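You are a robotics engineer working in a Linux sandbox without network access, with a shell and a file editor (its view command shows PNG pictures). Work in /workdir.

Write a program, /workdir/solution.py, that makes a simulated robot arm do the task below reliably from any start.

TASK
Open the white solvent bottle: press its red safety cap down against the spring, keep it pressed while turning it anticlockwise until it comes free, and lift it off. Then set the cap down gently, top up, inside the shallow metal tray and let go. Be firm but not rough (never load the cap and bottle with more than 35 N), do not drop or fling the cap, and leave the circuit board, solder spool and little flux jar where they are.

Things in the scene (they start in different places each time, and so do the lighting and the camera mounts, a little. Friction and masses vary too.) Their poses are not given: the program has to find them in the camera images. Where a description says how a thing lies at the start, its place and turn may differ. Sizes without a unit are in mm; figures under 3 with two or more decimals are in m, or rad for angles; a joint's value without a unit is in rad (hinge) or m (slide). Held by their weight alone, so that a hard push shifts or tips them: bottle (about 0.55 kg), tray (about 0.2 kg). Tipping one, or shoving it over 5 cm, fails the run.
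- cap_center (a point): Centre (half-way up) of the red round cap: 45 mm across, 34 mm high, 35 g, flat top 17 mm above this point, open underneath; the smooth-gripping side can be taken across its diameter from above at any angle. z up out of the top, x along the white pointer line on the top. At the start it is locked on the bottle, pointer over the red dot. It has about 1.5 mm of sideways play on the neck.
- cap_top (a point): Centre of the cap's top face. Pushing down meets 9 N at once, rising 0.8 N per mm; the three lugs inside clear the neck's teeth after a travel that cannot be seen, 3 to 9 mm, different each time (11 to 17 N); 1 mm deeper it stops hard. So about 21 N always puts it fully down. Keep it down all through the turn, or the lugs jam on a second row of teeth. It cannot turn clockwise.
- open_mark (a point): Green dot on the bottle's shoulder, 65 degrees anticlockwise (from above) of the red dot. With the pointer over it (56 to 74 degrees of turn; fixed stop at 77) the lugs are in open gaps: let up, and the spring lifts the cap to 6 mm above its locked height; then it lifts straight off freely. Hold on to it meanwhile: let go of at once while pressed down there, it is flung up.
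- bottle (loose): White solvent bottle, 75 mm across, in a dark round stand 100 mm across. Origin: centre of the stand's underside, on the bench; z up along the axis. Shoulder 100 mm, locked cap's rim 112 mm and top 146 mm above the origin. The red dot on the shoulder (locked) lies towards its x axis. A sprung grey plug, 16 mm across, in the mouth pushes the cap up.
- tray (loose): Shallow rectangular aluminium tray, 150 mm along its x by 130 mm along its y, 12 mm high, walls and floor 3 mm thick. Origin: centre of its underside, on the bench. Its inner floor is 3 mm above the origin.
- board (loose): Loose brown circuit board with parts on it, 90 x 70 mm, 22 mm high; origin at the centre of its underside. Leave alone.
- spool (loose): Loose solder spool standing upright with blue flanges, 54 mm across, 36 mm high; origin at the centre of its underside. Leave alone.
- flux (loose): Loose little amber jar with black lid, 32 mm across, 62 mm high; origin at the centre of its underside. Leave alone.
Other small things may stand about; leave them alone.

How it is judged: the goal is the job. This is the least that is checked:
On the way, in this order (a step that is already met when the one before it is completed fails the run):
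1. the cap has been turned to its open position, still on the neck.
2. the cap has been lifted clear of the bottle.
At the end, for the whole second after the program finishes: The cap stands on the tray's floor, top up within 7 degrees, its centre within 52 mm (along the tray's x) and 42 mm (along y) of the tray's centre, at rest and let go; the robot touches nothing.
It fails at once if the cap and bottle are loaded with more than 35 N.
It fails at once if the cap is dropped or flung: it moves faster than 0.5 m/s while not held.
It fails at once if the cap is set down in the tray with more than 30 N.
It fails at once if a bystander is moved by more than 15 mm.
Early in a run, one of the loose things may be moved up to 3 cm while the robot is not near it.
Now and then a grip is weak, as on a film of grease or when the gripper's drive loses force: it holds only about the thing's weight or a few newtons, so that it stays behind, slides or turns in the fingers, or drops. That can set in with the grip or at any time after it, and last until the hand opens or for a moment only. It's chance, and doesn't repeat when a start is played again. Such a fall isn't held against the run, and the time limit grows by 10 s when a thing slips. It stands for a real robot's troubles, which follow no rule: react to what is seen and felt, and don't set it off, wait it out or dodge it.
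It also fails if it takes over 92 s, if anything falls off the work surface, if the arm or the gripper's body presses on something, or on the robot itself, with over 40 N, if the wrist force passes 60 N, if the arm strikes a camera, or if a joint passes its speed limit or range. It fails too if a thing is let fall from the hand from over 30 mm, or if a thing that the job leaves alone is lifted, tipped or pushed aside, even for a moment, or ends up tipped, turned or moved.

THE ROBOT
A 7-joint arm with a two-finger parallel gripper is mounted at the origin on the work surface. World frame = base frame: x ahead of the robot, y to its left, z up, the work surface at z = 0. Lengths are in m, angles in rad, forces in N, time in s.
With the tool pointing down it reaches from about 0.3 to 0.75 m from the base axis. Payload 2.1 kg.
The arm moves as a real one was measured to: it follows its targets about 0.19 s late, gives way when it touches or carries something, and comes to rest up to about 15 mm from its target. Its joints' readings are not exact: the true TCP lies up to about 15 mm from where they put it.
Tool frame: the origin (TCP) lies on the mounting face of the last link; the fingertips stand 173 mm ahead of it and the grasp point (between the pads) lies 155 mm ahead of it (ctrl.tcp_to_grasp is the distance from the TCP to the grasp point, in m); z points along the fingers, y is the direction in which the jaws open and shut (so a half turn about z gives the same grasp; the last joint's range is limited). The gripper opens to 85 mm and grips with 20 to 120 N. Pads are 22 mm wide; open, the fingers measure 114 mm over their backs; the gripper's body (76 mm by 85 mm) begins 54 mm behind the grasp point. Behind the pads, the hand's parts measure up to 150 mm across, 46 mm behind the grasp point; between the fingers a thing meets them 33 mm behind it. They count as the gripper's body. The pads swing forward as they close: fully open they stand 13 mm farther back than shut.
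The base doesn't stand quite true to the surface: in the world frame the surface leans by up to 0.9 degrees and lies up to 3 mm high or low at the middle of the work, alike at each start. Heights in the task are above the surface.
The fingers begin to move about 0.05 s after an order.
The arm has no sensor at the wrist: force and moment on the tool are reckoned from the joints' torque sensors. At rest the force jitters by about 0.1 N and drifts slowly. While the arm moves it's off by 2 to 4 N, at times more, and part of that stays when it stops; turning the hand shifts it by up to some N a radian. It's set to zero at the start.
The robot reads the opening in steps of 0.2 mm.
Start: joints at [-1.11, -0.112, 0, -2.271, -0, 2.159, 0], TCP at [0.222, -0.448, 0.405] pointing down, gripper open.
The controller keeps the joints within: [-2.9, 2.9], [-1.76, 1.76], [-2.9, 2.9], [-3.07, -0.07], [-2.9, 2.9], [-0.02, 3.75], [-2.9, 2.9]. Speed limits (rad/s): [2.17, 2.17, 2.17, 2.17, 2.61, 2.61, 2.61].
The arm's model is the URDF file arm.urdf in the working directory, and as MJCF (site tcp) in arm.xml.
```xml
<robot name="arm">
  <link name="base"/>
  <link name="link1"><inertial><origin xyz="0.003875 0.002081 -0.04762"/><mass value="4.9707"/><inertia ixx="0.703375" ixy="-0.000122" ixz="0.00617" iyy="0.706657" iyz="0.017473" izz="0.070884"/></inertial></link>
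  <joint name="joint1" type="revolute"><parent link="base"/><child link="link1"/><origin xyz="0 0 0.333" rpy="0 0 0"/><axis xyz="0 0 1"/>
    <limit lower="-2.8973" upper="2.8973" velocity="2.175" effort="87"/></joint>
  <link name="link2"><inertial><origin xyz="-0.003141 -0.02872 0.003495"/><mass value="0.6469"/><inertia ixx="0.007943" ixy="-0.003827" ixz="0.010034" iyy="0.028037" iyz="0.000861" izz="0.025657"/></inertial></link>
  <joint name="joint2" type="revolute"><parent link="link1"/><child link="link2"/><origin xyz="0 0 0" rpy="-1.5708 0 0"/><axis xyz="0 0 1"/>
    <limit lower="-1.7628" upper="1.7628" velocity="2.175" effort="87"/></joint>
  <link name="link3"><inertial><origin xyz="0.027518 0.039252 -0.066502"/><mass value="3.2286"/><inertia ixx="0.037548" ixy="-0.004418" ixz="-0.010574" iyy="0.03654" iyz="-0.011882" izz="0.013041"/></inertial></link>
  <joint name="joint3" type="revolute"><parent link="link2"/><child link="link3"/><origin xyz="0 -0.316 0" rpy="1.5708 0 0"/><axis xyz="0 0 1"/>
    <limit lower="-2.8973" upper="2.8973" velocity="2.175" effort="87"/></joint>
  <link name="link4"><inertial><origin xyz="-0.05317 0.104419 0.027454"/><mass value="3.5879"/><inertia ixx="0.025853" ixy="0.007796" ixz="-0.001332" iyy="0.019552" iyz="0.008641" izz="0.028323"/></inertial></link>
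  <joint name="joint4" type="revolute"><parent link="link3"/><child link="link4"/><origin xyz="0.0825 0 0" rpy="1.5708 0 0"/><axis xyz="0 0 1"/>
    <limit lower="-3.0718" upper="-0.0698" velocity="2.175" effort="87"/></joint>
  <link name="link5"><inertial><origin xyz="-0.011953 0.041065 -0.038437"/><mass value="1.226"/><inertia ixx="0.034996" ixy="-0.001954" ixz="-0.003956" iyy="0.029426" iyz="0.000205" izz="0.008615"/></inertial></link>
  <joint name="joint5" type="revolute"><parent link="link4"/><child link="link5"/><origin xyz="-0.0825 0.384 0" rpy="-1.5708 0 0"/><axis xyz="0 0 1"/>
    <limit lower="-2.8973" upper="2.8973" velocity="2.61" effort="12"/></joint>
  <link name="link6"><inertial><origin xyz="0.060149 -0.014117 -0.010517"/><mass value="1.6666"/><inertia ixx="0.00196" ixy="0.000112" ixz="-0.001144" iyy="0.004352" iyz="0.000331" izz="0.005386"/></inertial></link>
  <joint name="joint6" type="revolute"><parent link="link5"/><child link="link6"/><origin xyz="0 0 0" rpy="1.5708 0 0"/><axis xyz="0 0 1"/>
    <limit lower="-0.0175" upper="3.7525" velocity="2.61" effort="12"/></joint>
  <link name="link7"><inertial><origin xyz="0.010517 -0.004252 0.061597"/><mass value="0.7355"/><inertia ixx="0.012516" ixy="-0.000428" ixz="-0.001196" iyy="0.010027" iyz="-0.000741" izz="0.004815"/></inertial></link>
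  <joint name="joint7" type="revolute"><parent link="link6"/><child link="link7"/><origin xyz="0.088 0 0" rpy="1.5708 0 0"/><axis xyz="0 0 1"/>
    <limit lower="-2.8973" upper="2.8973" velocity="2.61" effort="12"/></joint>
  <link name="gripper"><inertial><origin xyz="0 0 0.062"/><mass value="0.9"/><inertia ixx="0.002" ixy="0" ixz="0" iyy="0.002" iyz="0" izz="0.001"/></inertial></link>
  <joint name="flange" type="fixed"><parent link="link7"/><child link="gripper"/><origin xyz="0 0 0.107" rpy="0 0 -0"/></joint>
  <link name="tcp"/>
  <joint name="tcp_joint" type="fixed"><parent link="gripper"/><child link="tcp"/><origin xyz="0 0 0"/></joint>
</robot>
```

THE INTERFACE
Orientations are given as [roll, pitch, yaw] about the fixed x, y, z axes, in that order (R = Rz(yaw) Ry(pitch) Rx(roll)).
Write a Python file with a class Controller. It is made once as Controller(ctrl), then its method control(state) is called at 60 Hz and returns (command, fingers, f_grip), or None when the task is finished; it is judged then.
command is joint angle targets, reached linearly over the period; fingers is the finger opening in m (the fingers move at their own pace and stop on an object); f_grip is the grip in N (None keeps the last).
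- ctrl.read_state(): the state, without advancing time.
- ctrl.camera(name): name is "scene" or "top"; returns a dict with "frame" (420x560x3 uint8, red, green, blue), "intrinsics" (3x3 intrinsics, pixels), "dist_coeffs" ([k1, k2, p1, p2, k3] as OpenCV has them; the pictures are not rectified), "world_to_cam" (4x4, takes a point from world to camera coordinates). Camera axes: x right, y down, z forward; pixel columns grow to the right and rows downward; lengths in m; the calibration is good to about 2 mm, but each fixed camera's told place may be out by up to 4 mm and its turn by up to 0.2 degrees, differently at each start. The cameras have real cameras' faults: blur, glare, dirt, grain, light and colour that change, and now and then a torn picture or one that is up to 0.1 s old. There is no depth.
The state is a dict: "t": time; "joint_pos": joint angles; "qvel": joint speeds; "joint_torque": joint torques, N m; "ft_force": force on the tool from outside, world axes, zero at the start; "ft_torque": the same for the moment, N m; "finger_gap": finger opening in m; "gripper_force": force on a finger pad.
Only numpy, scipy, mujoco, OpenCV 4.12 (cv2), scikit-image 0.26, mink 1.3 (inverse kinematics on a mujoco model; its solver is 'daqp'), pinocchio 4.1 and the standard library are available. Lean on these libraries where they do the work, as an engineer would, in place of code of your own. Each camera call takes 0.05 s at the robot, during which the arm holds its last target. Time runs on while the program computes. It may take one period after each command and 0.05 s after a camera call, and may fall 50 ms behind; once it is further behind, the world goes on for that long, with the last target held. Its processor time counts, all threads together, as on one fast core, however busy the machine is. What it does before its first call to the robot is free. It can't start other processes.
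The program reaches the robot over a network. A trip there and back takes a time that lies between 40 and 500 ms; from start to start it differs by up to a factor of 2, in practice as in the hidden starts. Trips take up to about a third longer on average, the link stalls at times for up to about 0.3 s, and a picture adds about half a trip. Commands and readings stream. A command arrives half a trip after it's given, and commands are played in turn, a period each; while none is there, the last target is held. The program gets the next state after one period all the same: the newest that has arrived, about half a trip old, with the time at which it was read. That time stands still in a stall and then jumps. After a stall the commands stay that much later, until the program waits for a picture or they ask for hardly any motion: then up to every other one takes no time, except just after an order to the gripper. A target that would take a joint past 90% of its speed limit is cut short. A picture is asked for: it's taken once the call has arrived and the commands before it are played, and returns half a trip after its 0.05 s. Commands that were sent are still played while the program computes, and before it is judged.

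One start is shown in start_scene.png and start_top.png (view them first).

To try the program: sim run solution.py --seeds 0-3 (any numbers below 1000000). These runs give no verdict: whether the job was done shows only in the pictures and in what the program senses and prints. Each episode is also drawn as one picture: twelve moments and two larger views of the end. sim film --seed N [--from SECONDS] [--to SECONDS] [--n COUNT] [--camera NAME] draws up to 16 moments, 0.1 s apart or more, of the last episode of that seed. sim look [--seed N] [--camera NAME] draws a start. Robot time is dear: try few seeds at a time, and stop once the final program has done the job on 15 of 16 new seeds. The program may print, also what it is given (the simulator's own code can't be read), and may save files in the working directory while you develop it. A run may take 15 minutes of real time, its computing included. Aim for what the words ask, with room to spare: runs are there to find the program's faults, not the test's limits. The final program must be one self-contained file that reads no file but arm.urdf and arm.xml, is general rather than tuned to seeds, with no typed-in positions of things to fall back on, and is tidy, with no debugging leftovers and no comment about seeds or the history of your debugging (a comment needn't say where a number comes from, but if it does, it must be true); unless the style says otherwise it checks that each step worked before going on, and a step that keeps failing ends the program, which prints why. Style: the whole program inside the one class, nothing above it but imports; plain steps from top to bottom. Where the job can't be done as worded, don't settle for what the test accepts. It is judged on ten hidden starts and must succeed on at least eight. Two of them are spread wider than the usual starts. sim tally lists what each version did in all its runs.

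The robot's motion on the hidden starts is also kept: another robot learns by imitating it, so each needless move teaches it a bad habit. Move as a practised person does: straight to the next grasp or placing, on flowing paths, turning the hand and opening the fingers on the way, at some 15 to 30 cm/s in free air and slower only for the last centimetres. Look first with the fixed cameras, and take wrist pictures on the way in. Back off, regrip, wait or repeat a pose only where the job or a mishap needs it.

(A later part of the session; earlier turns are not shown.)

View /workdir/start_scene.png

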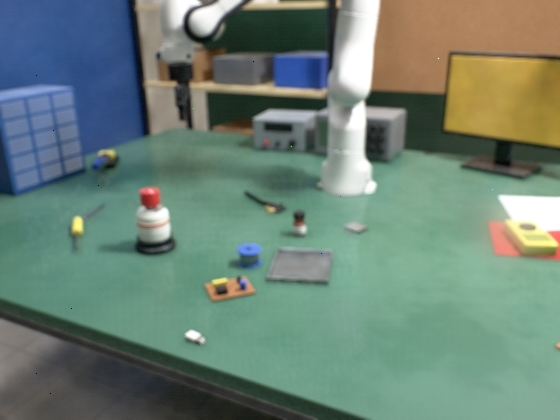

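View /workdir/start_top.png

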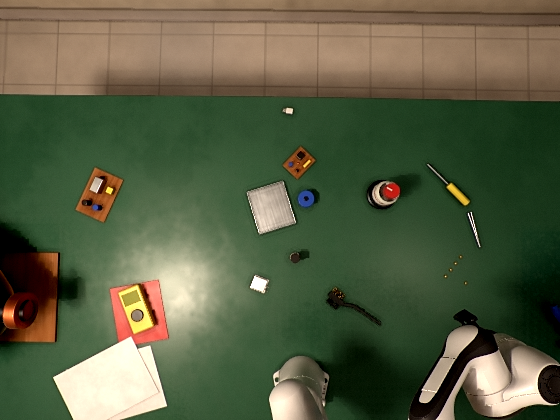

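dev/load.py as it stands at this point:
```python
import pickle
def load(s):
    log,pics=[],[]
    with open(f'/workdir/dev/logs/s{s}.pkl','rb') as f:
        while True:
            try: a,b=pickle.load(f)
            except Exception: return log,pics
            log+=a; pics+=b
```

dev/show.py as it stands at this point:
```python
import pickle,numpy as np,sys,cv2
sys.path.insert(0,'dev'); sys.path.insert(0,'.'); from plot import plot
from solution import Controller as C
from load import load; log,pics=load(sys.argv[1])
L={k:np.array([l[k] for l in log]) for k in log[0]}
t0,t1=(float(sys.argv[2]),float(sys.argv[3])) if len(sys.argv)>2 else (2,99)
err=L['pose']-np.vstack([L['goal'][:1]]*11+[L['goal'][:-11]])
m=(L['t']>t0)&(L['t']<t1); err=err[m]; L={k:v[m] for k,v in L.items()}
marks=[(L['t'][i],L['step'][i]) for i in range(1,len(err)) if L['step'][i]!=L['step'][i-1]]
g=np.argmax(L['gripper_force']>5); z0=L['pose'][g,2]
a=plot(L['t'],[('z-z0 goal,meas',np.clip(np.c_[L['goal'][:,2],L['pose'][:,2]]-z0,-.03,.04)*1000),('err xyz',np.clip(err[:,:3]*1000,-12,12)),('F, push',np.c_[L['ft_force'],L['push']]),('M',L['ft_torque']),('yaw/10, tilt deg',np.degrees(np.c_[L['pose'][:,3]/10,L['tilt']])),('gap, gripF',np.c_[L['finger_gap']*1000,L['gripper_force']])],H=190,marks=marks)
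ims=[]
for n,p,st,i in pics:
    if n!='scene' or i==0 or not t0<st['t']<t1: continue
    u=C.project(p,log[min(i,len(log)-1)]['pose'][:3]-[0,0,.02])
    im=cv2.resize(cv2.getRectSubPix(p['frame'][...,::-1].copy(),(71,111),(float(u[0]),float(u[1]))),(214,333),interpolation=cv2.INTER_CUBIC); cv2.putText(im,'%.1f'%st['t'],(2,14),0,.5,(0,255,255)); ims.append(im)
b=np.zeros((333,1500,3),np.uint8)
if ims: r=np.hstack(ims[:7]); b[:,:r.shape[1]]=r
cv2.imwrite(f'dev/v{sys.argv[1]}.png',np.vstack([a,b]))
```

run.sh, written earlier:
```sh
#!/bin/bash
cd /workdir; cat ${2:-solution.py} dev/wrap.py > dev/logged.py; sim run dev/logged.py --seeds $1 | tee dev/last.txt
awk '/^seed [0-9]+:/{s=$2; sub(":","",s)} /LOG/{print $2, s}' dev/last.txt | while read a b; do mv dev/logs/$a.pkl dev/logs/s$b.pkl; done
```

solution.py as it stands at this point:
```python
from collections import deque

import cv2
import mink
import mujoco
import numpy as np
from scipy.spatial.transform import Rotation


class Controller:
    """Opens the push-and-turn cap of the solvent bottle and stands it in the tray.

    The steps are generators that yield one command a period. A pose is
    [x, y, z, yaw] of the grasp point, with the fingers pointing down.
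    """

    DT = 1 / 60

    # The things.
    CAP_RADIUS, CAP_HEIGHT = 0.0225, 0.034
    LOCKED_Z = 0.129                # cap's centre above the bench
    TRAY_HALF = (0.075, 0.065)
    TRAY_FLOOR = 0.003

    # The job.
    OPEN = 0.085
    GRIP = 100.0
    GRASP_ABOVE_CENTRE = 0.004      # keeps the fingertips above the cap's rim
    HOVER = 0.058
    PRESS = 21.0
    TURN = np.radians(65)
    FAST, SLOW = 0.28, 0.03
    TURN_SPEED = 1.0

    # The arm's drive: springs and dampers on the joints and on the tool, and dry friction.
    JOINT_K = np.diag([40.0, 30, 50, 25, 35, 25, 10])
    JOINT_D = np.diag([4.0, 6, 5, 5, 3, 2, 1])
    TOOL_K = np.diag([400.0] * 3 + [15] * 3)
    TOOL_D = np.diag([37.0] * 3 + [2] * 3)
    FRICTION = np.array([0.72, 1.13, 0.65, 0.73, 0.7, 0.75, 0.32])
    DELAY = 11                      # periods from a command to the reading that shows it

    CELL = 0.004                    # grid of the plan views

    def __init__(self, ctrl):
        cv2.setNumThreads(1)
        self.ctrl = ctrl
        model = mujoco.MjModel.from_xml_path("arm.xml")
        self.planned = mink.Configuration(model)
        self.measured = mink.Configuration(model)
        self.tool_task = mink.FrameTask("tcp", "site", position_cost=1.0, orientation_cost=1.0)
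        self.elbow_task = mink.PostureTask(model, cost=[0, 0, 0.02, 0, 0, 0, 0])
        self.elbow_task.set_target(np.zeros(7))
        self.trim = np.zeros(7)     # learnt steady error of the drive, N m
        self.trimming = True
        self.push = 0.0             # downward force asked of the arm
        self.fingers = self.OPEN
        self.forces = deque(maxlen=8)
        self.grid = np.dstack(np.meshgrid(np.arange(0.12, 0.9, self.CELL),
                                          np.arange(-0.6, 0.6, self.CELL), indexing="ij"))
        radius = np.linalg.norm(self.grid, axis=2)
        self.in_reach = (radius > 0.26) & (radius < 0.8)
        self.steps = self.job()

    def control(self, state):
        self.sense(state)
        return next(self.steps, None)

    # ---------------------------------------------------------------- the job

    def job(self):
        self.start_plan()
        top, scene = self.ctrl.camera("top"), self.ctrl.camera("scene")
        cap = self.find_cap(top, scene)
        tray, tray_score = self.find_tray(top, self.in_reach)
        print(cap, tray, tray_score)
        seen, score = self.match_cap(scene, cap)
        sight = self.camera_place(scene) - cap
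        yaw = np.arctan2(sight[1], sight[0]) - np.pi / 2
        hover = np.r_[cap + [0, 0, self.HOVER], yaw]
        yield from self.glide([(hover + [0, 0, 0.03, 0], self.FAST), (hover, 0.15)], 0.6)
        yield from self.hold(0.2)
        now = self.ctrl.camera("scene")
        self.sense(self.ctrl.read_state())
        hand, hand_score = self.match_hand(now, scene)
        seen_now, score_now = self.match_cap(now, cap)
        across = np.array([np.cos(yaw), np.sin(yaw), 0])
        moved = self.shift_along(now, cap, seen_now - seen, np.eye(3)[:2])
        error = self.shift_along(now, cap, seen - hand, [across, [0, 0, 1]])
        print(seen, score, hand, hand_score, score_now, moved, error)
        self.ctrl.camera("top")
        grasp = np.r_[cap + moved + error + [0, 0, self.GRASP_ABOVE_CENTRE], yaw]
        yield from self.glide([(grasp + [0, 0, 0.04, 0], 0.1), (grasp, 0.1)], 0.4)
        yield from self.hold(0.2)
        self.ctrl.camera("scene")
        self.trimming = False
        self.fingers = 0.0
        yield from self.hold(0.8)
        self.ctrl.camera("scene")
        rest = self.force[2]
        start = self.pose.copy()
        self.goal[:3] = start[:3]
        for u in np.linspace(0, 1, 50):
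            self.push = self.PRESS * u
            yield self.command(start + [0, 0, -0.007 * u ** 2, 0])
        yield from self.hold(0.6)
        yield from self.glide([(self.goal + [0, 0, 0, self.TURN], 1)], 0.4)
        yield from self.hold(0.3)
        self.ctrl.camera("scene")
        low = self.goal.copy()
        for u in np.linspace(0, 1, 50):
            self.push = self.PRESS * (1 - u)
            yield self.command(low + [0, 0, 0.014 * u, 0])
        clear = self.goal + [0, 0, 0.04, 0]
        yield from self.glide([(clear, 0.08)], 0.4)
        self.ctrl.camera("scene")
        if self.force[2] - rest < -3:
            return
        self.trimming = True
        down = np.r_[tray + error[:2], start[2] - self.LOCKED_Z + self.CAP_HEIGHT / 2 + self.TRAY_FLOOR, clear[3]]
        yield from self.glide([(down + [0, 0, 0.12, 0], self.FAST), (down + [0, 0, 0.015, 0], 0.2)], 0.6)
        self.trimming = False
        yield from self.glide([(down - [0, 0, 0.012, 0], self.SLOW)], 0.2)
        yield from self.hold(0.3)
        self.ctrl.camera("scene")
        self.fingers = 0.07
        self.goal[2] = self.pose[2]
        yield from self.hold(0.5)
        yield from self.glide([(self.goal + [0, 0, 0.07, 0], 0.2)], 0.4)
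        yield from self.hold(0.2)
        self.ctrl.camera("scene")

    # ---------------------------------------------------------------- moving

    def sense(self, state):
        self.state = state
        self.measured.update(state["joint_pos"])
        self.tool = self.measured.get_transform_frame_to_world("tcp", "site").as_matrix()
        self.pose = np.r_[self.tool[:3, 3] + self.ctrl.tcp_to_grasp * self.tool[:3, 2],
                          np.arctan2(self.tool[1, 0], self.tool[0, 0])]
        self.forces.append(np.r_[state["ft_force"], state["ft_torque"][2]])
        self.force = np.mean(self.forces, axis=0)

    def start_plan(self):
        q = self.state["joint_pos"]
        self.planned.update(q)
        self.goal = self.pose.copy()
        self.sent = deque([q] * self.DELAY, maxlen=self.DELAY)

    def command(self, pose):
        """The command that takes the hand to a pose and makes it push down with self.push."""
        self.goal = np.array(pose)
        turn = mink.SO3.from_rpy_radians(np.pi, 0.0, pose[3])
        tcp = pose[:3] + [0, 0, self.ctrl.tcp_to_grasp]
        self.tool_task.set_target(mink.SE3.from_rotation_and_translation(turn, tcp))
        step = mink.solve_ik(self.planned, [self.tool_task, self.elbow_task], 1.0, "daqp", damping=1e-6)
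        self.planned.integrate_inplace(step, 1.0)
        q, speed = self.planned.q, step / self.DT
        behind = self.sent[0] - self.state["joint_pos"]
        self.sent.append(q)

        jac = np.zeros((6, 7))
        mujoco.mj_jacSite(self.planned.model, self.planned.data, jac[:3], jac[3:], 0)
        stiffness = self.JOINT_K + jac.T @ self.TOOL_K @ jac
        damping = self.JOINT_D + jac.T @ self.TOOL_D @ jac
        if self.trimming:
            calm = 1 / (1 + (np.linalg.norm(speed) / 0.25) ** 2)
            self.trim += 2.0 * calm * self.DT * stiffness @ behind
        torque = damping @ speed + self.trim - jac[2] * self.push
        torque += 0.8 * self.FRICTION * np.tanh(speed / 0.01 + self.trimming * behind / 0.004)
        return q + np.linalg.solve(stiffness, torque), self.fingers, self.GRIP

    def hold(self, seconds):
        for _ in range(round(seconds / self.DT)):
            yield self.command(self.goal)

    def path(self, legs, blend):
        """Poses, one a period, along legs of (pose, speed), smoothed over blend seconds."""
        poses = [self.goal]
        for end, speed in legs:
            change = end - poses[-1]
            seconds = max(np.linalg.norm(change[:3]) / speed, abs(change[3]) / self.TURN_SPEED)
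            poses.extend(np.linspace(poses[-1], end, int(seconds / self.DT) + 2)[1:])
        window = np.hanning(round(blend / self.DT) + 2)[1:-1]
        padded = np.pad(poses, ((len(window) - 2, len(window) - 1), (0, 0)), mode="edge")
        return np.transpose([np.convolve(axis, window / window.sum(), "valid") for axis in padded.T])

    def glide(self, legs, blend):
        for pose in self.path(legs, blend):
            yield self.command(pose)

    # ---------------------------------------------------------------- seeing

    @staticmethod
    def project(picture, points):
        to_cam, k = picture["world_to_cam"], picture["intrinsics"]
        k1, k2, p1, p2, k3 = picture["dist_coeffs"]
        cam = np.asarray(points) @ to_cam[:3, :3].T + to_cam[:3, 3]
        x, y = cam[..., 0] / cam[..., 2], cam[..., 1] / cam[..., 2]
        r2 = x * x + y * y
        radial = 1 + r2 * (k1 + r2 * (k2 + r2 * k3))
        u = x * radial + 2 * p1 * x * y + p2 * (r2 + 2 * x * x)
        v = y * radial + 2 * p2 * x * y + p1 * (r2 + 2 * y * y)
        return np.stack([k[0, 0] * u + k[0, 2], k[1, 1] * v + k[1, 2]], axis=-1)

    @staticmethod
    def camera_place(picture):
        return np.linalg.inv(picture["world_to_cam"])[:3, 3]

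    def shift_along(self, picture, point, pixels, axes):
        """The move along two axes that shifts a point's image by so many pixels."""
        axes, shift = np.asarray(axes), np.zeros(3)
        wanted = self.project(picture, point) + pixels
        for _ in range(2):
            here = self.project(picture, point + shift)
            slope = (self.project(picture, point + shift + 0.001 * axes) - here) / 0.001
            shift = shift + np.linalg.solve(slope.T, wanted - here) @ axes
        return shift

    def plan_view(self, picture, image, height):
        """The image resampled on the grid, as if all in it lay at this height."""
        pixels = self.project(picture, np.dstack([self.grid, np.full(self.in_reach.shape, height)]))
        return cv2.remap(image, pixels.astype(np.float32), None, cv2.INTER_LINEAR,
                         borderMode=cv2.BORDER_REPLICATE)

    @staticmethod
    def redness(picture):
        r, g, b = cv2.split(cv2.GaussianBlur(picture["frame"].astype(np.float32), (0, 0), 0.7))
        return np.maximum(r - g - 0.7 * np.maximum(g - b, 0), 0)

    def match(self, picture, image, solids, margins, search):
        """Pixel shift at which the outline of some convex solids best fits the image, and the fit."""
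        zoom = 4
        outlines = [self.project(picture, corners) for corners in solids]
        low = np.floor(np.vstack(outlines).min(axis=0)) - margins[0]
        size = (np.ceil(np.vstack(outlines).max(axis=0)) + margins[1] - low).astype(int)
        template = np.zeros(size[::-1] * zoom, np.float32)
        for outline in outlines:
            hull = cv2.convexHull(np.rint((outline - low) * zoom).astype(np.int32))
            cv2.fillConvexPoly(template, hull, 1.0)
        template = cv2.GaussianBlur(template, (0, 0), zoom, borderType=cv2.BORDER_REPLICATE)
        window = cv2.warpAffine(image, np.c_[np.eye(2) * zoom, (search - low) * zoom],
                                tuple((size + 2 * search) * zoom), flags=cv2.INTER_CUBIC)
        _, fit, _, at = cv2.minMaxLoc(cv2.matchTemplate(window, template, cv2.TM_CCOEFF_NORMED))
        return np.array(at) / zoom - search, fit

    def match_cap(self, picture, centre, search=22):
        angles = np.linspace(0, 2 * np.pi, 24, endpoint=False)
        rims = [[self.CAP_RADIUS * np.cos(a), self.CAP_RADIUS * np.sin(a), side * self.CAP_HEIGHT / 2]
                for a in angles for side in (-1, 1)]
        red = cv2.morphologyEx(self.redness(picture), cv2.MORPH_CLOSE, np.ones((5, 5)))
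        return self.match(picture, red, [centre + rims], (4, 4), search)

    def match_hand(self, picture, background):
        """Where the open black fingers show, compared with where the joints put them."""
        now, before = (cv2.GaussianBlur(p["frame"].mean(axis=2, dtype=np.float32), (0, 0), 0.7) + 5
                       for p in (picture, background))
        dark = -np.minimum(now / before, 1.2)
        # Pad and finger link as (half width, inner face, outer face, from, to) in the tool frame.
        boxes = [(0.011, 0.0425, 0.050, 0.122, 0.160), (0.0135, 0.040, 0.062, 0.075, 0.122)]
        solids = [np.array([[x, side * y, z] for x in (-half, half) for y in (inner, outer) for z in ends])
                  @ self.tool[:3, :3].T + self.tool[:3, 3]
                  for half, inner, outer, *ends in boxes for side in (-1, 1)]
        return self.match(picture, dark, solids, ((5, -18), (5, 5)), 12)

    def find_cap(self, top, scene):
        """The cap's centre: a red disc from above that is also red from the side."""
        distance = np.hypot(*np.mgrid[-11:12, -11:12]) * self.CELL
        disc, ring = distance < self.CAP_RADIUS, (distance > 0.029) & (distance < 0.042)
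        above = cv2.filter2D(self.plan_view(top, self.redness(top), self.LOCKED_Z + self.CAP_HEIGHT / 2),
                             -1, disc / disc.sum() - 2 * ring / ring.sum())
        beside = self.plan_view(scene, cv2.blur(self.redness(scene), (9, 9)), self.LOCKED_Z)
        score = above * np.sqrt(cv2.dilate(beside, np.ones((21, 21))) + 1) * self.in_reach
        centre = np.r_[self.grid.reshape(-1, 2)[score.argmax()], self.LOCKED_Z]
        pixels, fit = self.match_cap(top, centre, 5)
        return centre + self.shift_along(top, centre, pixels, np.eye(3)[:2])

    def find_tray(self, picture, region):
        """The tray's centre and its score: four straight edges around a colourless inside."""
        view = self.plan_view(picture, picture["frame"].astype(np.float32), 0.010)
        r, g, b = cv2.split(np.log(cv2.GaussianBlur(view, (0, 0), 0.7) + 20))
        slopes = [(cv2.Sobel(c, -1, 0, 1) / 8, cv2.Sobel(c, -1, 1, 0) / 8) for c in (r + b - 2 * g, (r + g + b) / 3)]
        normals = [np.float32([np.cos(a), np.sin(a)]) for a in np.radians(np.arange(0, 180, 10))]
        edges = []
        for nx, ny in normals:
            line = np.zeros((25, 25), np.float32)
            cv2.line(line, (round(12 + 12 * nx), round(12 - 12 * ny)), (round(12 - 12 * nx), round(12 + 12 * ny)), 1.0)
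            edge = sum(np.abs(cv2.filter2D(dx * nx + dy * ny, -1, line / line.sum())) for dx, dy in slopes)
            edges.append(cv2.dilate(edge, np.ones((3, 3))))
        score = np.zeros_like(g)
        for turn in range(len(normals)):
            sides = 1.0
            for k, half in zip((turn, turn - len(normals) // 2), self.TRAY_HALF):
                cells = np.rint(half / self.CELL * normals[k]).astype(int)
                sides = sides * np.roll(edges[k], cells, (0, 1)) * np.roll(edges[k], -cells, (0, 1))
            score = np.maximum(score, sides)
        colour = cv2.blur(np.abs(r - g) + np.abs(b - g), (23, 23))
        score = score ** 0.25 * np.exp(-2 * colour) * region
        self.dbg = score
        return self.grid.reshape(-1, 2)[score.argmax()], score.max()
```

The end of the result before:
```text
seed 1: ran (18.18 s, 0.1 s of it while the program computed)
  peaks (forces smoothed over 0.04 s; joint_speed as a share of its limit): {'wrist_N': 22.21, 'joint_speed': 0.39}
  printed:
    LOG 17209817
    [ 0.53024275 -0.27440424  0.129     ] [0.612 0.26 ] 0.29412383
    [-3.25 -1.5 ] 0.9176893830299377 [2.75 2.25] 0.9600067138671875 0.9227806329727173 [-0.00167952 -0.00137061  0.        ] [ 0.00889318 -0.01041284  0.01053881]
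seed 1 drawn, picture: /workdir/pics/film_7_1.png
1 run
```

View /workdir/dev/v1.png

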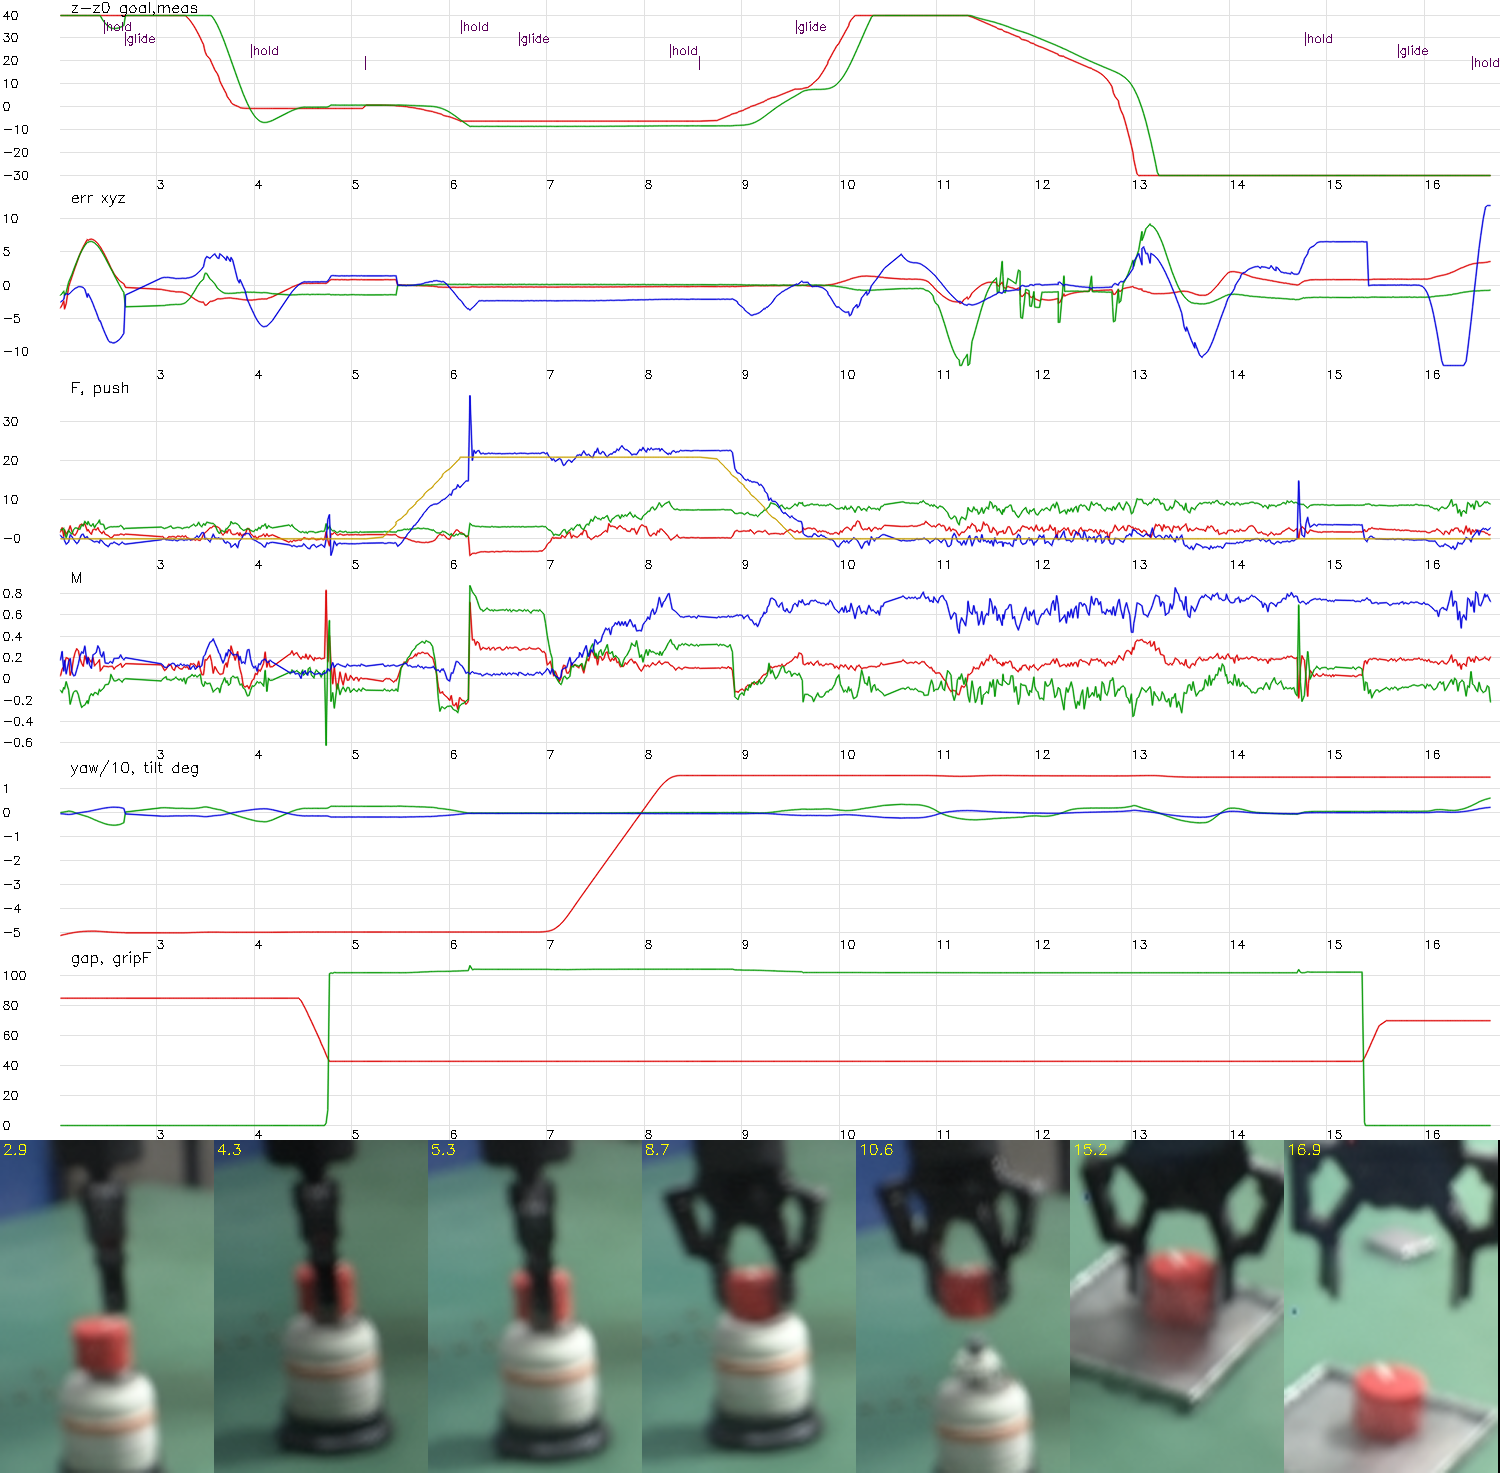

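```bash
cd /workdir; cat > dev/t3.py <<'E'
import sys,pickle,glob,numpy as np,cv2
sys.path.insert(0,'.');sys.path.insert(0,'dev'); from solution import Controller
from load import load
class C: tcp_to_grasp=.1547
v=Controller(C())
def detail(p):
    g=np.log(p['frame'].astype(np.float32)+20); return cv2.GaussianBlur(g,(0,0),1)-cv2.GaussianBlur(g,(0,0),3)
def track(a,b,c,S=20,Z=4):
    pts=[[c[0]+r*np.cos(t),c[1]+r*np.sin(t),z] for t in np.linspace(0,6.28,24) for r,z in((.05,0),(.05,.015),(.0375,.07))]
    o=v.project(a,pts); low=np.floor(o.min(0))-3; size=(np.ceil(o.max(0))+3-low).astype(int)
    T=cv2.warpAffine(detail(a),np.c_[np.eye(2)*Z,-low*Z],tuple(size*Z),flags=cv2.INTER_CUBIC)
    W=cv2.warpAffine(detail(b),np.c_[np.eye(2)*Z,(S-low)*Z],tuple((size+2*S)*Z),flags=cv2.INTER_CUBIC)
    _,f,_,at=cv2.minMaxLoc(cv2.matchTemplate(W,T,cv2.TM_CCOEFF_NORMED)); return np.array(at)/Z-S,round(f,2)
for f in sorted(glob.glob('dev/ex_*.pkl')):
    log,pics=pickle.load(open(f,'rb')); c=v.find_cap(pics[0][0]['top'],pics[0][0]['scene'])
    print([track(pics[0][0]['scene'],p[0]['scene'],c) for p in pics[1:]])
    for k in (1,2): v.sense(pics[k][1]); print('   hand',v.match_hand(pics[k][0]['scene'],pics[0][0]['scene']))
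    print('   tray',[v.find_tray(p[0]['top'],v.in_reach) for p in pics[:2]],v.find_tray(pics[0][0]['scene'],v.in_reach))
log,pics=load(1); c=v.find_cap(pics[0][1],pics[1][1])
print([track(pics[1][1],p[1],c) for p in pics[2:] if p[0]=='scene'])
E
python dev/t3.py
```

```text
[(array([0., 0.]), 1.0), (array([0., 0.]), 1.0), (array([0., 0.]), 1.0)]
   hand (array([2.75, 1.75]), 0.9739646911621094)
   hand (array([2.25, 3.  ]), 0.8373296856880188)
   tray [(array([0.612, 0.26 ]), np.float32(0.29412383)), (array([0.632, 0.244]), np.float32(0.2965354))] (array([0.62 , 0.248]), np.float32(0.16178617))
[(array([0., 0.]), 0.97), (array([0., 0.]), 0.97), (array([0., 0.]), 0.96)]
   hand (array([4.  , 2.75]), 0.8889045119285583)
   hand (array([5. , 3.5]), 0.6144697666168213)
   tray [(array([ 0.6  , -0.184]), np.float32(0.46861714)), (array([ 0.612, -0.172]), np.float32(0.46461627))] (array([ 0.588, -0.18 ]), np.float32(0.07793301))
[(array([0.25, 0.  ]), 0.94), (array([0., 0.]), 0.93), (array([0., 0.]), 0.94)]
   hand (array([ 4.  , -2.75]), 0.9076798558235168)
   hand (array([3.75, 0.  ]), 0.739954948425293)
   tray [(array([ 0.592, -0.184]), np.float32(0.5520847)), (array([ 0.592, -0.2  ]), np.float32(0.5576522))] (array([ 0.564, -0.2  ]), np.float32(0.13114266))
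[(array([0., 0.]), 1.0), (array([0., 0.]), 0.99), (array([ 0.  , -0.25]), 0.99), (array([0., 0.]), 0.99), (array([0., 0.]), 0.99), (array([-0.5 , -0.25]), 0.9), (array([-0.5 , -0.25]), 0.91)]
```

```bash
cd /workdir; python - <<'E'
s=open('solution.py').read()
see=s[s.index("    # ---------------------------------------------------------------- seeing"):]
head='''from collections import deque

import cv2
import mink
import mujoco
import numpy as np


class Controller:
    """Opens the push-and-turn cap of the solvent bottle and stands it in the tray.

    The steps are generators that yield one command a period. A pose is
    [x, y, z, yaw] of the grasp point, with the fingers pointing down.
    """

    class Mishap(Exception):
        """A step did not work."""

    DT = 1 / 60
    UP = np.array([0.0, 0, 1, 0])
    ANTICLOCKWISE = np.array([0.0, 0, 0, 1])

    # The things.
    CAP_RADIUS, CAP_HEIGHT = 0.0225, 0.034
    LOCKED_Z = 0.129                # the locked cap's centre above the bench
    PRELOAD, SPRING, LONGEST_TRAVEL = 9.0, 800.0, 0.010
    OPEN_ANGLE, STOP_ANGLE = np.radians(65), np.radians(77)
    TRAY_HALF, TRAY_FLOOR = (0.075, 0.065), 0.003

    # The job.
    TRIES, LAST_START = 6, 70.0
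    WIDE, RELEASE, GRIP = 0.085, 0.064, 100.0
    GRASP_HEIGHT = 0.004            # above the cap's centre: keeps the fingertips above its rim
    HOVER = 0.058                   # above the cap's centre: fingers and cap show apart
    PRESS = 21.0
    FAST, TURN_SPEED = 0.28, 1.0

    # The arm's drive: springs and dampers on the joints and on the tool, and dry friction.
    JOINT_K = np.diag([40.0, 30, 50, 25, 35, 25, 10])
    JOINT_D = np.diag([4.0, 6, 5, 5, 3, 2, 1])
    TOOL_K = np.diag([400.0] * 3 + [15] * 3)
    TOOL_D = np.diag([37.0] * 3 + [2] * 3)
    FRICTION = np.array([0.72, 1.13, 0.65, 0.73, 0.7, 0.75, 0.32])
    VERTICAL_K = 550.0              # what these springs come to at the hand
    DELAY = 11                      # periods from a command to the reading that shows it

    CELL = 0.004                    # grid of the plan views
    ZOOM = 4                        # matches are found to 1 / ZOOM of a pixel

    def __init__(self, ctrl):
        cv2.setNumThreads(1)
        self.ctrl = ctrl
        model = mujoco.MjModel.from_xml_path("arm.xml")
        self.planned = mink.Configuration(model)
        self.measured = mink.Configuration(model)
        self.tool_task = mink.FrameTask("tcp", "site", position_cost=1.0, orientation_cost=1.0)
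        self.elbow_task = mink.PostureTask(model, cost=[0, 0, 0.02, 0, 0, 0, 0])
        self.elbow_task.set_target(np.zeros(7))
        self.speed = np.zeros(7)
        self.trim = np.zeros(7)     # learnt steady error of the drive, N m
        self.in_contact = False     # while true the arm is left to give way
        self.push = 0.0             # downward force asked of the arm
        self.fingers = self.WIDE
        self.readings = deque(maxlen=30)
        self.grid = np.dstack(np.meshgrid(np.arange(0.12, 0.9, self.CELL),
                                          np.arange(-0.6, 0.6, self.CELL), indexing="ij"))
        radius = np.linalg.norm(self.grid, axis=2)
        self.in_reach = (radius > 0.26) & (radius < 0.8)
        self.on_bottle, self.unlocked, self.part_turned = True, False, False
        self.steps = self.job()

    def control(self, state):
        self.sense(state)
        return next(self.steps, None)

    # ---------------------------------------------------------------- the job

    def job(self):
        self.start_plan()
        try:
            self.survey()
            for attempt in range(self.TRIES):
                try:
                    yield from self.grasp_cap()
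                    self.update_tray()
                    self.check_grip()
                    if self.on_bottle and not self.unlocked:
                        yield from self.press_cap()
                        yield from self.turn_cap()
                    yield from self.lift_and_carry()
                    yield from self.set_down()
                    print("Done: the cap stands in the tray.")
                    return
                except self.Mishap as mishap:
                    print(f"{self.state['t']:.1f} s: {mishap}.")
                    yield from self.let_go()
                if self.state["t"] > self.LAST_START:
                    break
            raise self.Mishap("the job kept failing")
        except self.Mishap as mishap:
            print(f"Stopped: {mishap}.")

    def survey(self):
        """Finds the cap and the tray while the arm is out of the way."""
        for _ in range(5):
            top, self.first_scene = self.look("top"), self.look("scene")
            self.cap, top_fit = self.find_cap(top, self.first_scene, self.LOCKED_Z)
            self.cap_pixels, scene_fit = self.match_cap(self.first_scene, self.cap, 10)
            self.tray, self.tray_score = self.find_tray(top, self.in_reach)
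            self.first_cap = self.cap
            print("survey", self.cap, self.cap_pixels, top_fit, scene_fit, self.tray, self.tray_score)
            if top_fit > 0.85 and scene_fit > 0.7 and self.tray_score > 0.1:
                return
        raise self.Mishap("the cap or the tray cannot be seen")

    def update_tray(self):
        """Looks again, as the tray may have been moved; the arm may hide it from a camera."""
        near = np.linalg.norm(self.grid - self.tray, axis=2) < 0.045
        tray, score = self.find_tray(self.look("top"), near)
        print("tray", self.state["t"], tray - self.tray, score / self.tray_score)
        if score > 0.5 * self.tray_score:
            self.tray = tray

    def grasp_cap(self):
        """Comes in over the cap, lines the fingers up with it by sight and closes them.

        The jaws close along the scene camera's line of sight, so the camera measures
        the two errors that matter most: across the narrow pads, and in height.
        """
        sight = self.camera_place(self.first_scene) - self.cap
        yaw = np.arctan2(sight[1], sight[0]) - np.pi / 2
        hover = np.r_[self.cap, yaw] + self.HOVER * self.UP
        if np.linalg.norm(hover[:2] - self.goal[:2]) > 0.05:
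            yield from self.glide([(hover + 0.03 * self.UP, self.FAST), (hover, 0.15)], 0.6)
        else:
            yield from self.glide([(hover, 0.15)], 0.5)
        for _ in range(4):
            yield from self.hold(0.1)
            scene = self.look("scene")
            hand_pixels, hand_fit = self.match_hand(scene)
            moved, bottle_fit = self.track_bottle(scene)
            self.cap = self.first_cap + moved
            cap_pixels, cap_fit = self.match_cap(scene, self.cap, 10)
            print("hover", self.state["t"], hand_pixels, hand_fit, moved, bottle_fit, cap_pixels, cap_fit)
            if hand_fit > 0.7 and bottle_fit > 0.6 and cap_fit > 0.7:
                break
        else:
            raise self.Mishap("the fingers and the cap cannot be made out")
        across = [np.cos(yaw), np.sin(yaw), 0]
        self.offset = self.shift_along(scene, self.cap, cap_pixels - hand_pixels, [across, [0, 0, 1]])
        print("offset", self.offset)
        grasp = np.r_[self.cap + self.offset, yaw] + self.GRASP_HEIGHT * self.UP
        yield from self.glide([(grasp + 0.045 * self.UP, 0.12), (grasp, 0.1)], 0.45)
        yield from self.hold(0.2)
        self.in_contact = True
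        self.tare()
        yield from self.close()
        self.goal[:3] = self.pose[:3]
        self.grasp = self.goal.copy()

    def close(self):
        self.fingers = 0.0
        yield from self.hold(0.6)

    def check_grip(self):
        if abs(self.state["finger_gap"] - 2 * self.CAP_RADIUS) > 0.006:
            raise self.Mishap("the cap is not between the fingers")

    def press_cap(self):
        """Takes up the spring's preload, then follows the spring gently down to the stop."""
        while self.force() < self.PRESS - 2.5 and self.push < self.PRESS + 2:
            self.push += (35 if self.push < self.PRELOAD else 9) * self.DT
            travel = np.clip((self.push - self.PRELOAD) / self.SPRING, 0, self.LONGEST_TRAVEL)
            yield self.command(self.grasp - travel * self.UP)
            sprung = np.clip((self.force() - self.PRELOAD + 3) / self.SPRING, 0, self.LONGEST_TRAVEL)
            if self.grasp[2] - self.pose[2] > sprung + 0.004:
                raise self.Mishap("the fingers slid down the cap")
        yield from self.hold(0.25)
        print("pressed", self.force(), self.push, self.grasp[2] - self.pose[2])
        if self.force() < self.PRESS - 4 or self.grasp[2] - self.pose[2] > self.LONGEST_TRAVEL + 0.003:
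            raise self.Mishap("the cap did not come down to its stop")

    def turn_cap(self):
        """Turns to the open mark. If an earlier turn broke off, finds the mark from the end stop."""
        pressed_z = self.pose[2]
        if self.part_turned:
            yield from self.turn_pressed(self.STOP_ANGLE + 0.1, 0.5, pressed_z, self.feels_stop)
            yield from self.turn_pressed(self.OPEN_ANGLE - self.STOP_ANGLE, 0.5, pressed_z)
        else:
            self.part_turned = True
            yield from self.turn_pressed(self.OPEN_ANGLE, self.TURN_SPEED, pressed_z)
        self.unlocked = True

    def turn_pressed(self, angle, speed, pressed_z, until=lambda: False):
        end = self.goal + angle * self.ANTICLOCKWISE
        path = self.path([(end, 1.0)], 0.35, speed)
        for pose in [*path, *[end] * self.DELAY]:
            self.push = np.clip(self.push + 1.5 * (self.PRESS - self.force()) * self.DT, 14, 26)
            yield self.command(pose)
            if pressed_z - self.pose[2] > 0.002 or self.force() < self.PRELOAD:
                raise self.Mishap("the cap slipped during the turn")
            if until():
                return

    def feels_stop(self):
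        twist = np.array(self.readings)[:, 1]
        return twist[-4:].mean() - twist[:15].mean() < -0.25

    def lift_and_carry(self):
        """Lets the spring up, draws the cap straight off and takes it to just above the tray."""
        low, push = self.goal.copy(), self.push
        clear = np.r_[self.grasp[:3], low[3]] + 0.068 * self.UP
        floor = self.grasp[2] - self.cap[2] + self.CAP_HEIGHT / 2 + self.TRAY_FLOOR
        self.place = np.r_[self.tray + self.offset[:2], floor, low[3]]
        legs = [(clear - 0.058 * self.UP, 0.03), (clear, 0.1), (self.place + 0.125 * self.UP, self.FAST),
                (self.place + 0.03 * self.UP, 0.2), (self.place + 0.012 * self.UP, 0.06),
                (self.place - 0.02 * self.UP, 0.025)]
        self.route = iter(self.path(legs, 0.55))
        for count, pose in enumerate(self.route):
            self.push = push * np.clip(1 - count * self.DT / 0.9, 0, 1)
            yield self.command(pose)
            self.check_grip()
            lifting = np.linalg.norm(pose[:2] - clear[:2]) < 0.005
            self.in_contact = lifting
            if lifting and self.pose[2] > self.grasp[2] + 0.002 and self.load() < -2.8:
                yield from self.hold(0.4)
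                if self.load() < -2.8:
                    self.unlocked = False
                    raise self.Mishap("the cap is still caught on the bottle")
            if pose[2] < self.place[2] + 0.02:
                return

    def set_down(self):
        """Lowers the cap until the tray carries it, lets go and checks that it stayed."""
        self.in_contact = True
        self.rest = np.mean(self.readings, axis=0)[0]
        for pose in self.route:
            yield self.command(pose)
            self.check_grip()
            if self.load() > 2.5:
                yield from self.hold(0.15)
                if self.load() > 2.0:
                    break
        else:
            raise self.Mishap("the tray's floor was not felt")
        print("down", self.pose - self.place, self.load())
        self.goal[2] = self.pose[2]
        self.fingers = self.RELEASE
        yield from self.hold(0.35)
        self.in_contact = False
        yield from self.glide([(self.goal + 0.06 * self.UP, 0.15)], 0.45)
        centre = np.r_[self.tray, self.TRAY_FLOOR + self.CAP_HEIGHT / 2]
        print("end", self.match_cap(self.look("scene"), centre, 15))

    def let_go(self):
        """Takes the load off the cap or puts the bottle back down, then opens the fingers."""
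        print("let go", self.force(), self.pose - self.grasp)
        self.goal[:] = self.pose
        if self.pose[2] > self.grasp[2] and self.state["finger_gap"] > 0.039:
            yield from self.glide([(np.r_[self.grasp[:3], self.goal[3]], 0.04)], 0.3)
        while self.push > 0:
            self.push = max(self.push - 25 * self.DT, 0)
            yield self.command(self.goal + 0.012 * self.DT * self.UP)
        yield from self.hold(0.2)
        self.goal[2] = self.pose[2]
        self.fingers = self.WIDE
        yield from self.hold(0.35)
        self.in_contact = False

    # ---------------------------------------------------------------- feeling

    def sense(self, state):
        self.state = state
        self.measured.update(state["joint_pos"])
        self.tool = self.measured.get_transform_frame_to_world("tcp", "site").as_matrix()
        self.pose = np.r_[self.tool[:3, 3] + self.ctrl.tcp_to_grasp * self.tool[:3, 2],
                          np.arctan2(self.tool[1, 0], self.tool[0, 0])]
        self.readings.append((state["ft_force"][2], state["ft_torque"][2]))

    def tare(self):
        self.rest = np.mean(self.readings, axis=0)[0]

    def force(self):
        """Upward force on the hand since the last tare."""
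        return np.array(self.readings)[-6:, 0].mean() - self.rest

    def load(self):
        """A small upward force, told both by the force reading and by how far the arm gives."""
        return (self.force() + self.push + self.VERTICAL_K * (self.pose[2] - self.sent[0][1])) / 2

    # ---------------------------------------------------------------- moving

    def start_plan(self):
        self.planned.update(self.state["joint_pos"])
        self.goal = self.home = self.pose.copy()
        self.solve(self.goal)
        self.sent = deque([(self.planned.q, self.goal[2])] * self.DELAY, maxlen=self.DELAY)

    def solve(self, pose):
        """Moves the planned joint angles to a nearby pose and returns the change."""
        turn = mink.SO3.from_rpy_radians(np.pi, 0.0, pose[3])
        tcp = pose[:3] + [0, 0, self.ctrl.tcp_to_grasp]
        self.tool_task.set_target(mink.SE3.from_rotation_and_translation(turn, tcp))
        step = mink.solve_ik(self.planned, [self.tool_task, self.elbow_task], 1.0, "daqp", damping=1e-6)
        self.planned.integrate_inplace(step, 1.0)
        return step

    def command(self, pose):
        """Joint targets set ahead of a pose by just enough for the soft drive to follow it."""
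        self.goal = np.array(pose)
        speed_up = 0.4 * (self.solve(pose) / self.DT - self.speed)
        self.speed = self.speed + speed_up
        q, model, data = self.planned.q, self.planned.model, self.planned.data
        behind = np.clip(self.sent[0][0] - self.state["joint_pos"], -0.02, 0.02)
        self.sent.append((q, pose[2]))

        jac, torque = np.zeros((6, 7)), np.zeros(7)
        mujoco.mj_jacSite(model, data, jac[:3], jac[3:], model.site("tcp").id)
        mujoco.mj_crb(model, data)
        mujoco.mj_mulM(model, data, torque, np.clip(speed_up / self.DT, -4, 4))
        stiffness = self.JOINT_K + jac.T @ self.TOOL_K @ jac
        damping = self.JOINT_D + jac.T @ self.TOOL_D @ jac
        sliding = self.speed / 0.01
        if not self.in_contact:
            pace = max(np.linalg.norm(self.speed), np.linalg.norm(self.state["qvel"]))
            self.trim += 2.0 / (1 + (pace / 0.3) ** 2) * self.DT * stiffness @ behind
            sliding = sliding + behind / 0.004
        torque += damping @ self.speed + 0.8 * self.FRICTION * np.tanh(sliding) + self.trim
        torque -= jac[2] * self.push
        return q + np.linalg.solve(stiffness, torque), self.fingers, self.GRIP

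    def hold(self, seconds):
        for _ in range(round(seconds / self.DT)):
            yield self.command(self.goal)

    def path(self, legs, blend, turn_speed=TURN_SPEED):
        """Poses, one a period, along legs of (pose, speed), smoothed over blend seconds."""
        poses = [self.goal]
        for end, speed in legs:
            change = end - poses[-1]
            seconds = max(np.linalg.norm(change[:3]) / speed, abs(change[3]) / turn_speed)
            poses.extend(np.linspace(poses[-1], end, int(seconds / self.DT) + 2)[1:])
        window = np.hanning(round(blend / self.DT) + 2)[1:-1]
        padded = np.pad(poses, ((len(window) - 2, len(window) - 1), (0, 0)), mode="edge")
        return np.transpose([np.convolve(axis, window / window.sum(), "valid") for axis in padded.T])

    def glide(self, legs, blend):
        for pose in self.path(legs, blend):
            yield self.command(pose)

'''
see=see.replace('''    @staticmethod
    def project(''','''    def look(self, camera):
        """A picture. All commands have been played by the time it comes."""
        picture = self.ctrl.camera(camera)
        self.sense(self.ctrl.read_state())
        self.sent.extend([self.sent[-1]] * self.DELAY)
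        return picture

    @staticmethod
    def project(''',1)
a=see.index("    def match(self"); b=see.index("    def find_tray")
see=see[:a]+'''    def zoomed(self, image, corner, size):
        return cv2.warpAffine(image, np.c_[np.eye(2), -corner] * self.ZOOM, tuple(size * self.ZOOM),
                              flags=cv2.INTER_CUBIC)

    def best_shift(self, image, template, corner, search):
        """Pixel shift from its corner at which a zoomed template best fits the image, and the fit."""
        size = np.array(template.shape[1::-1]) // self.ZOOM
        window = self.zoomed(image, corner - search, size + 2 * search)
        _, fit, _, at = cv2.minMaxLoc(cv2.matchTemplate(window, template, cv2.TM_CCOEFF_NORMED))
        return np.array(at) / self.ZOOM - search, fit

    @staticmethod
    def frame_around(pixels, margin):
        corner = np.floor(pixels.min(axis=0)) - margin
        return corner, (np.ceil(pixels.max(axis=0)) + margin - corner).astype(int)

    @staticmethod
    def cylinder(centre, radius, height):
        angles = np.linspace(0, 2 * np.pi, 24, endpoint=False)
        return centre + np.array([[radius * np.cos(a), radius * np.sin(a), z]
                                  for a in angles for z in (-height / 2, height / 2)])

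    def match_outline(self, picture, image, solids, framed, search):
        """Fits the outline of some convex solids, around the framed points, to an image."""
        corner, size = self.frame_around(self.project(picture, framed), 4)
        template = np.zeros(size[::-1] * self.ZOOM, np.float32)
        for solid in solids:
            outline = np.rint((self.project(picture, solid) - corner) * self.ZOOM).astype(np.int32)
            cv2.fillConvexPoly(template, cv2.convexHull(outline), 1.0)
        template = cv2.GaussianBlur(template, (0, 0), self.ZOOM, borderType=cv2.BORDER_REPLICATE)
        return self.best_shift(image, template, corner, search)

    def match_cap(self, picture, centre, search):
        """Where the cap shows, in pixels from where this centre puts it."""
        red = cv2.morphologyEx(self.redness(picture), cv2.MORPH_CLOSE, np.ones((5, 5)))
        cap = self.cylinder(centre, self.CAP_RADIUS, self.CAP_HEIGHT)
        return self.match_outline(picture, red, [cap], cap, search)

    def match_hand(self, scene):
        """Where the open black fingers show, in pixels from where the joints put them."""
        now, before = (cv2.GaussianBlur(p["frame"].mean(axis=2, dtype=np.float32), (0, 0), 0.7) + 5
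                       for p in (scene, self.first_scene))
        dark = -np.minimum(now / before, 1.2)
        # Pad and finger link as (half width, inner face, outer face, from, to) in the tool frame.
        boxes = [(0.011, 0.0425, 0.050, 0.122, 0.160), (0.0135, 0.040, 0.062, 0.075, 0.122)]
        solids = [np.array([[x, side * y, z] for x in (-half, half) for y in (inner, outer) for z in ends])
                  @ self.tool[:3, :3].T + self.tool[:3, 3]
                  for half, inner, outer, *ends in boxes for side in (-1, 1)]
        return self.match_outline(scene, dark, solids, np.vstack(solids[:2]), 12)

    def track_bottle(self, scene):
        """How far the bottle has moved over the bench since the first picture, and the fit."""
        before, now = (np.log(p["frame"].astype(np.float32) + 20) for p in (self.first_scene, scene))
        before, now = (cv2.GaussianBlur(i, (0, 0), 1) - cv2.GaussianBlur(i, (0, 0), 3) for i in (before, now))
        body = np.r_[self.first_cap[:2], 0.03]
        corner, size = self.frame_around(self.project(scene, self.cylinder(body, 0.05, 0.06)), 2)
        pixels, fit = self.best_shift(now, self.zoomed(before, corner, size), corner, 22)
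        return self.shift_along(scene, body, pixels, np.eye(3)[:2]), fit

    def find_cap(self, top, scene, height):
        """The cap's centre, and the fit: a red disc from above that is also red from the side."""
        distance = np.hypot(*np.mgrid[-11:12, -11:12]) * self.CELL
        disc, ring = distance < self.CAP_RADIUS, (distance > 0.029) & (distance < 0.042)
        above = cv2.filter2D(self.plan_view(top, self.redness(top), height + self.CAP_HEIGHT / 2),
                             -1, disc / disc.sum() - 2 * ring / ring.sum())
        beside = self.plan_view(scene, cv2.blur(self.redness(scene), (9, 9)), height)
        score = above * np.sqrt(cv2.dilate(beside, np.ones((21, 21))) + 1) * self.in_reach
        centre = np.r_[self.grid.reshape(-1, 2)[score.argmax()], height]
        pixels, fit = self.match_cap(top, centre, 5)
        return centre + self.shift_along(top, centre, pixels, np.eye(3)[:2]), fit

'''+see[b:].replace("        self.dbg = score\n","")
open('solution.py','w').write(head+see)
# probe variant: slow close to measure the along-jaw offset, late tray look
p=head+see
p=p.replace('''        self.fingers = 0.0
        yield from self.hold(0.6)
''','''        self.fingers = 0.066
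        yield from self.hold(0.4)
        while self.fingers > 0.04:
            self.fingers -= 0.02 * self.DT
            yield self.command(self.goal)
        self.fingers = 0.0
        yield from self.hold(0.3)
        self.look("scene")
''').replace("yield from self.turn_cap()\n","yield from self.turn_cap()\n                        self.update_tray()\n")
open('dev/probe.py','w').write(p)
E
dev/run.sh 2-5 dev/probe.py; for s in 2 3 4 5; do python dev/show.py $s; done
```

```text
seed 2: ran (19.54 s, 0.36 s of it while the program computed)
  peaks (forces smoothed over 0.04 s; joint_speed as a share of its limit): {'wrist_N': 26.12, 'joint_speed': 0.4}
  printed:
    LOG 17503010
    survey [0.62304402 0.20559532 0.129     ] [2.25 1.25] 0.9570518732070923 0.8809652328491211 [ 0.6   -0.184] 0.46861714
    hover 4.35 [4.25 2.25] 0.905052661895752 [0. 0. 0.] 0.947418749332428 [2.75 0.25] 0.9182049036026001
    offset [ 0.00117398 -0.00274876  0.00423922]
    tray 8.0667 [0.008 0.012] 0.9764219
    pressed 20.46871301281244 16.833333333333343 0.010125662971066346
    tray 11.4333 [0.004 0.   ] 0.95176923
    down [-0.0011202  -0.0012057   0.00587723  0.00133856] 4.0677580755219465
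    end (array([4.5 , 0.25]), 0.9517048001289368)
    Done: the cap stands in the tray.
seed 3: ran (16.74 s, 0.28 s of it while the program computed)
  peaks (forces smoothed over 0.04 s; joint_speed as a share of its limit): {'wrist_N': 22.19, 'joint_speed': 0.4}
  printed:
    LOG 17503007
    survey [ 0.41053851 -0.15030289  0.129     ] [ 1.  -0.5] 0.9787460565567017 0.9478603601455688 [0.436 0.18 ] 0.49367845
    hover 2.6167 [2.5  0.75] 0.8646602630615234 [0. 0. 0.] 0.9985499978065491 [ 1.  -0.5] 0.9396384954452515
    offset [ 0.00205392 -0.00315914  0.00352824]
    tray 6.0583 [ 0.02  -0.004] 1.0230165
    pressed 21.038348556427536 17.28333333333334 0.008087353068925746
    tray 9.35 [0. 0.] 1.0143032
    down [ 0.00068789  0.00074216 -0.00029042  0.00147848] 4.502381835077439
    end (array([-0.25,  0.25]), 0.9351180791854858)
    Done: the cap stands in the tray.
seed 4: ran (19.57 s, 0.4 s of it while the program computed)
  peaks (forces smoothed over 0.04 s; joint_speed as a share of its limit): {'wrist_N': 21.55, 'joint_speed': 0.43}
  printed:
    LOG 17503258
    survey [0.62707387 0.28964749 0.129     ] [-1.25 -0.5 ] 0.966090738773346 0.8020687103271484 [ 0.5   -0.088] 0.47690758
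    hover 4.6917 [ 3.   -2.25] 0.9001826643943787 [0. 0. 0.] 0.9667744636535645 [-1.   -2.75] 0.9171555638313293
    offset [ 0.00247545 -0.00715185  0.0006382 ]
    tray 8.3417 [ 0.024 -0.004] 1.024565
    pressed 20.276124161200485 16.98333333333334 0.00765254989814057
    tray 11.6583 [0. 0.] 1.0204275
    down [ 0.00083941 -0.0002213   0.00227474  0.00116025] 4.480647225835293
    end (array([ 1., -4.]), 0.9164267778396606)
    Done: the cap stands in the tray.
seed 5: ran (18.58 s, 0.28 s of it while the program computed)
  peaks (forces smoothed over 0.04 s; joint_speed as a share of its limit): {'wrist_N': 24.65, 'joint_speed': 0.39}
  printed:
    LOG 17503153
    survey [ 0.55267285 -0.31098614  0.129     ] [-1.75 -3.5 ] 0.9690796136856079 0.9074418544769287 [0.564 0.144] 0.36050692
    hover 2.9083 [1.75 0.  ] 0.8809667825698853 [-0.0013443  -0.00117896  0.        ] 0.8866291046142578 [-1.75 -3.5 ] 0.9047211408615112
    offset [ 0.00540319 -0.00587119  0.00962062]
    tray 6.4 [-0.028  0.008] 1.0247197
    pressed 19.122043672193684 23.133333333333283 0.010173510096459643
    tray 10.45 [0. 0.] 0.9899015
    down [ 0.00044878 -0.00147745 -0.00604832 -0.00166896] 4.90630231240405
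    end (array([-2.5 , -2.25]), 0.9317144751548767)
    Done: the cap stands in the tray.
seed 2 drawn, picture: /workdir/pics/film_11_2.png
seed 3 drawn, picture: /workdir/pics/film_11_3.png
seed 4 drawn, picture: /workdir/pics/film_11_4.png
seed 5 drawn, picture: /workdir/pics/film_11_5.png
4 run
```

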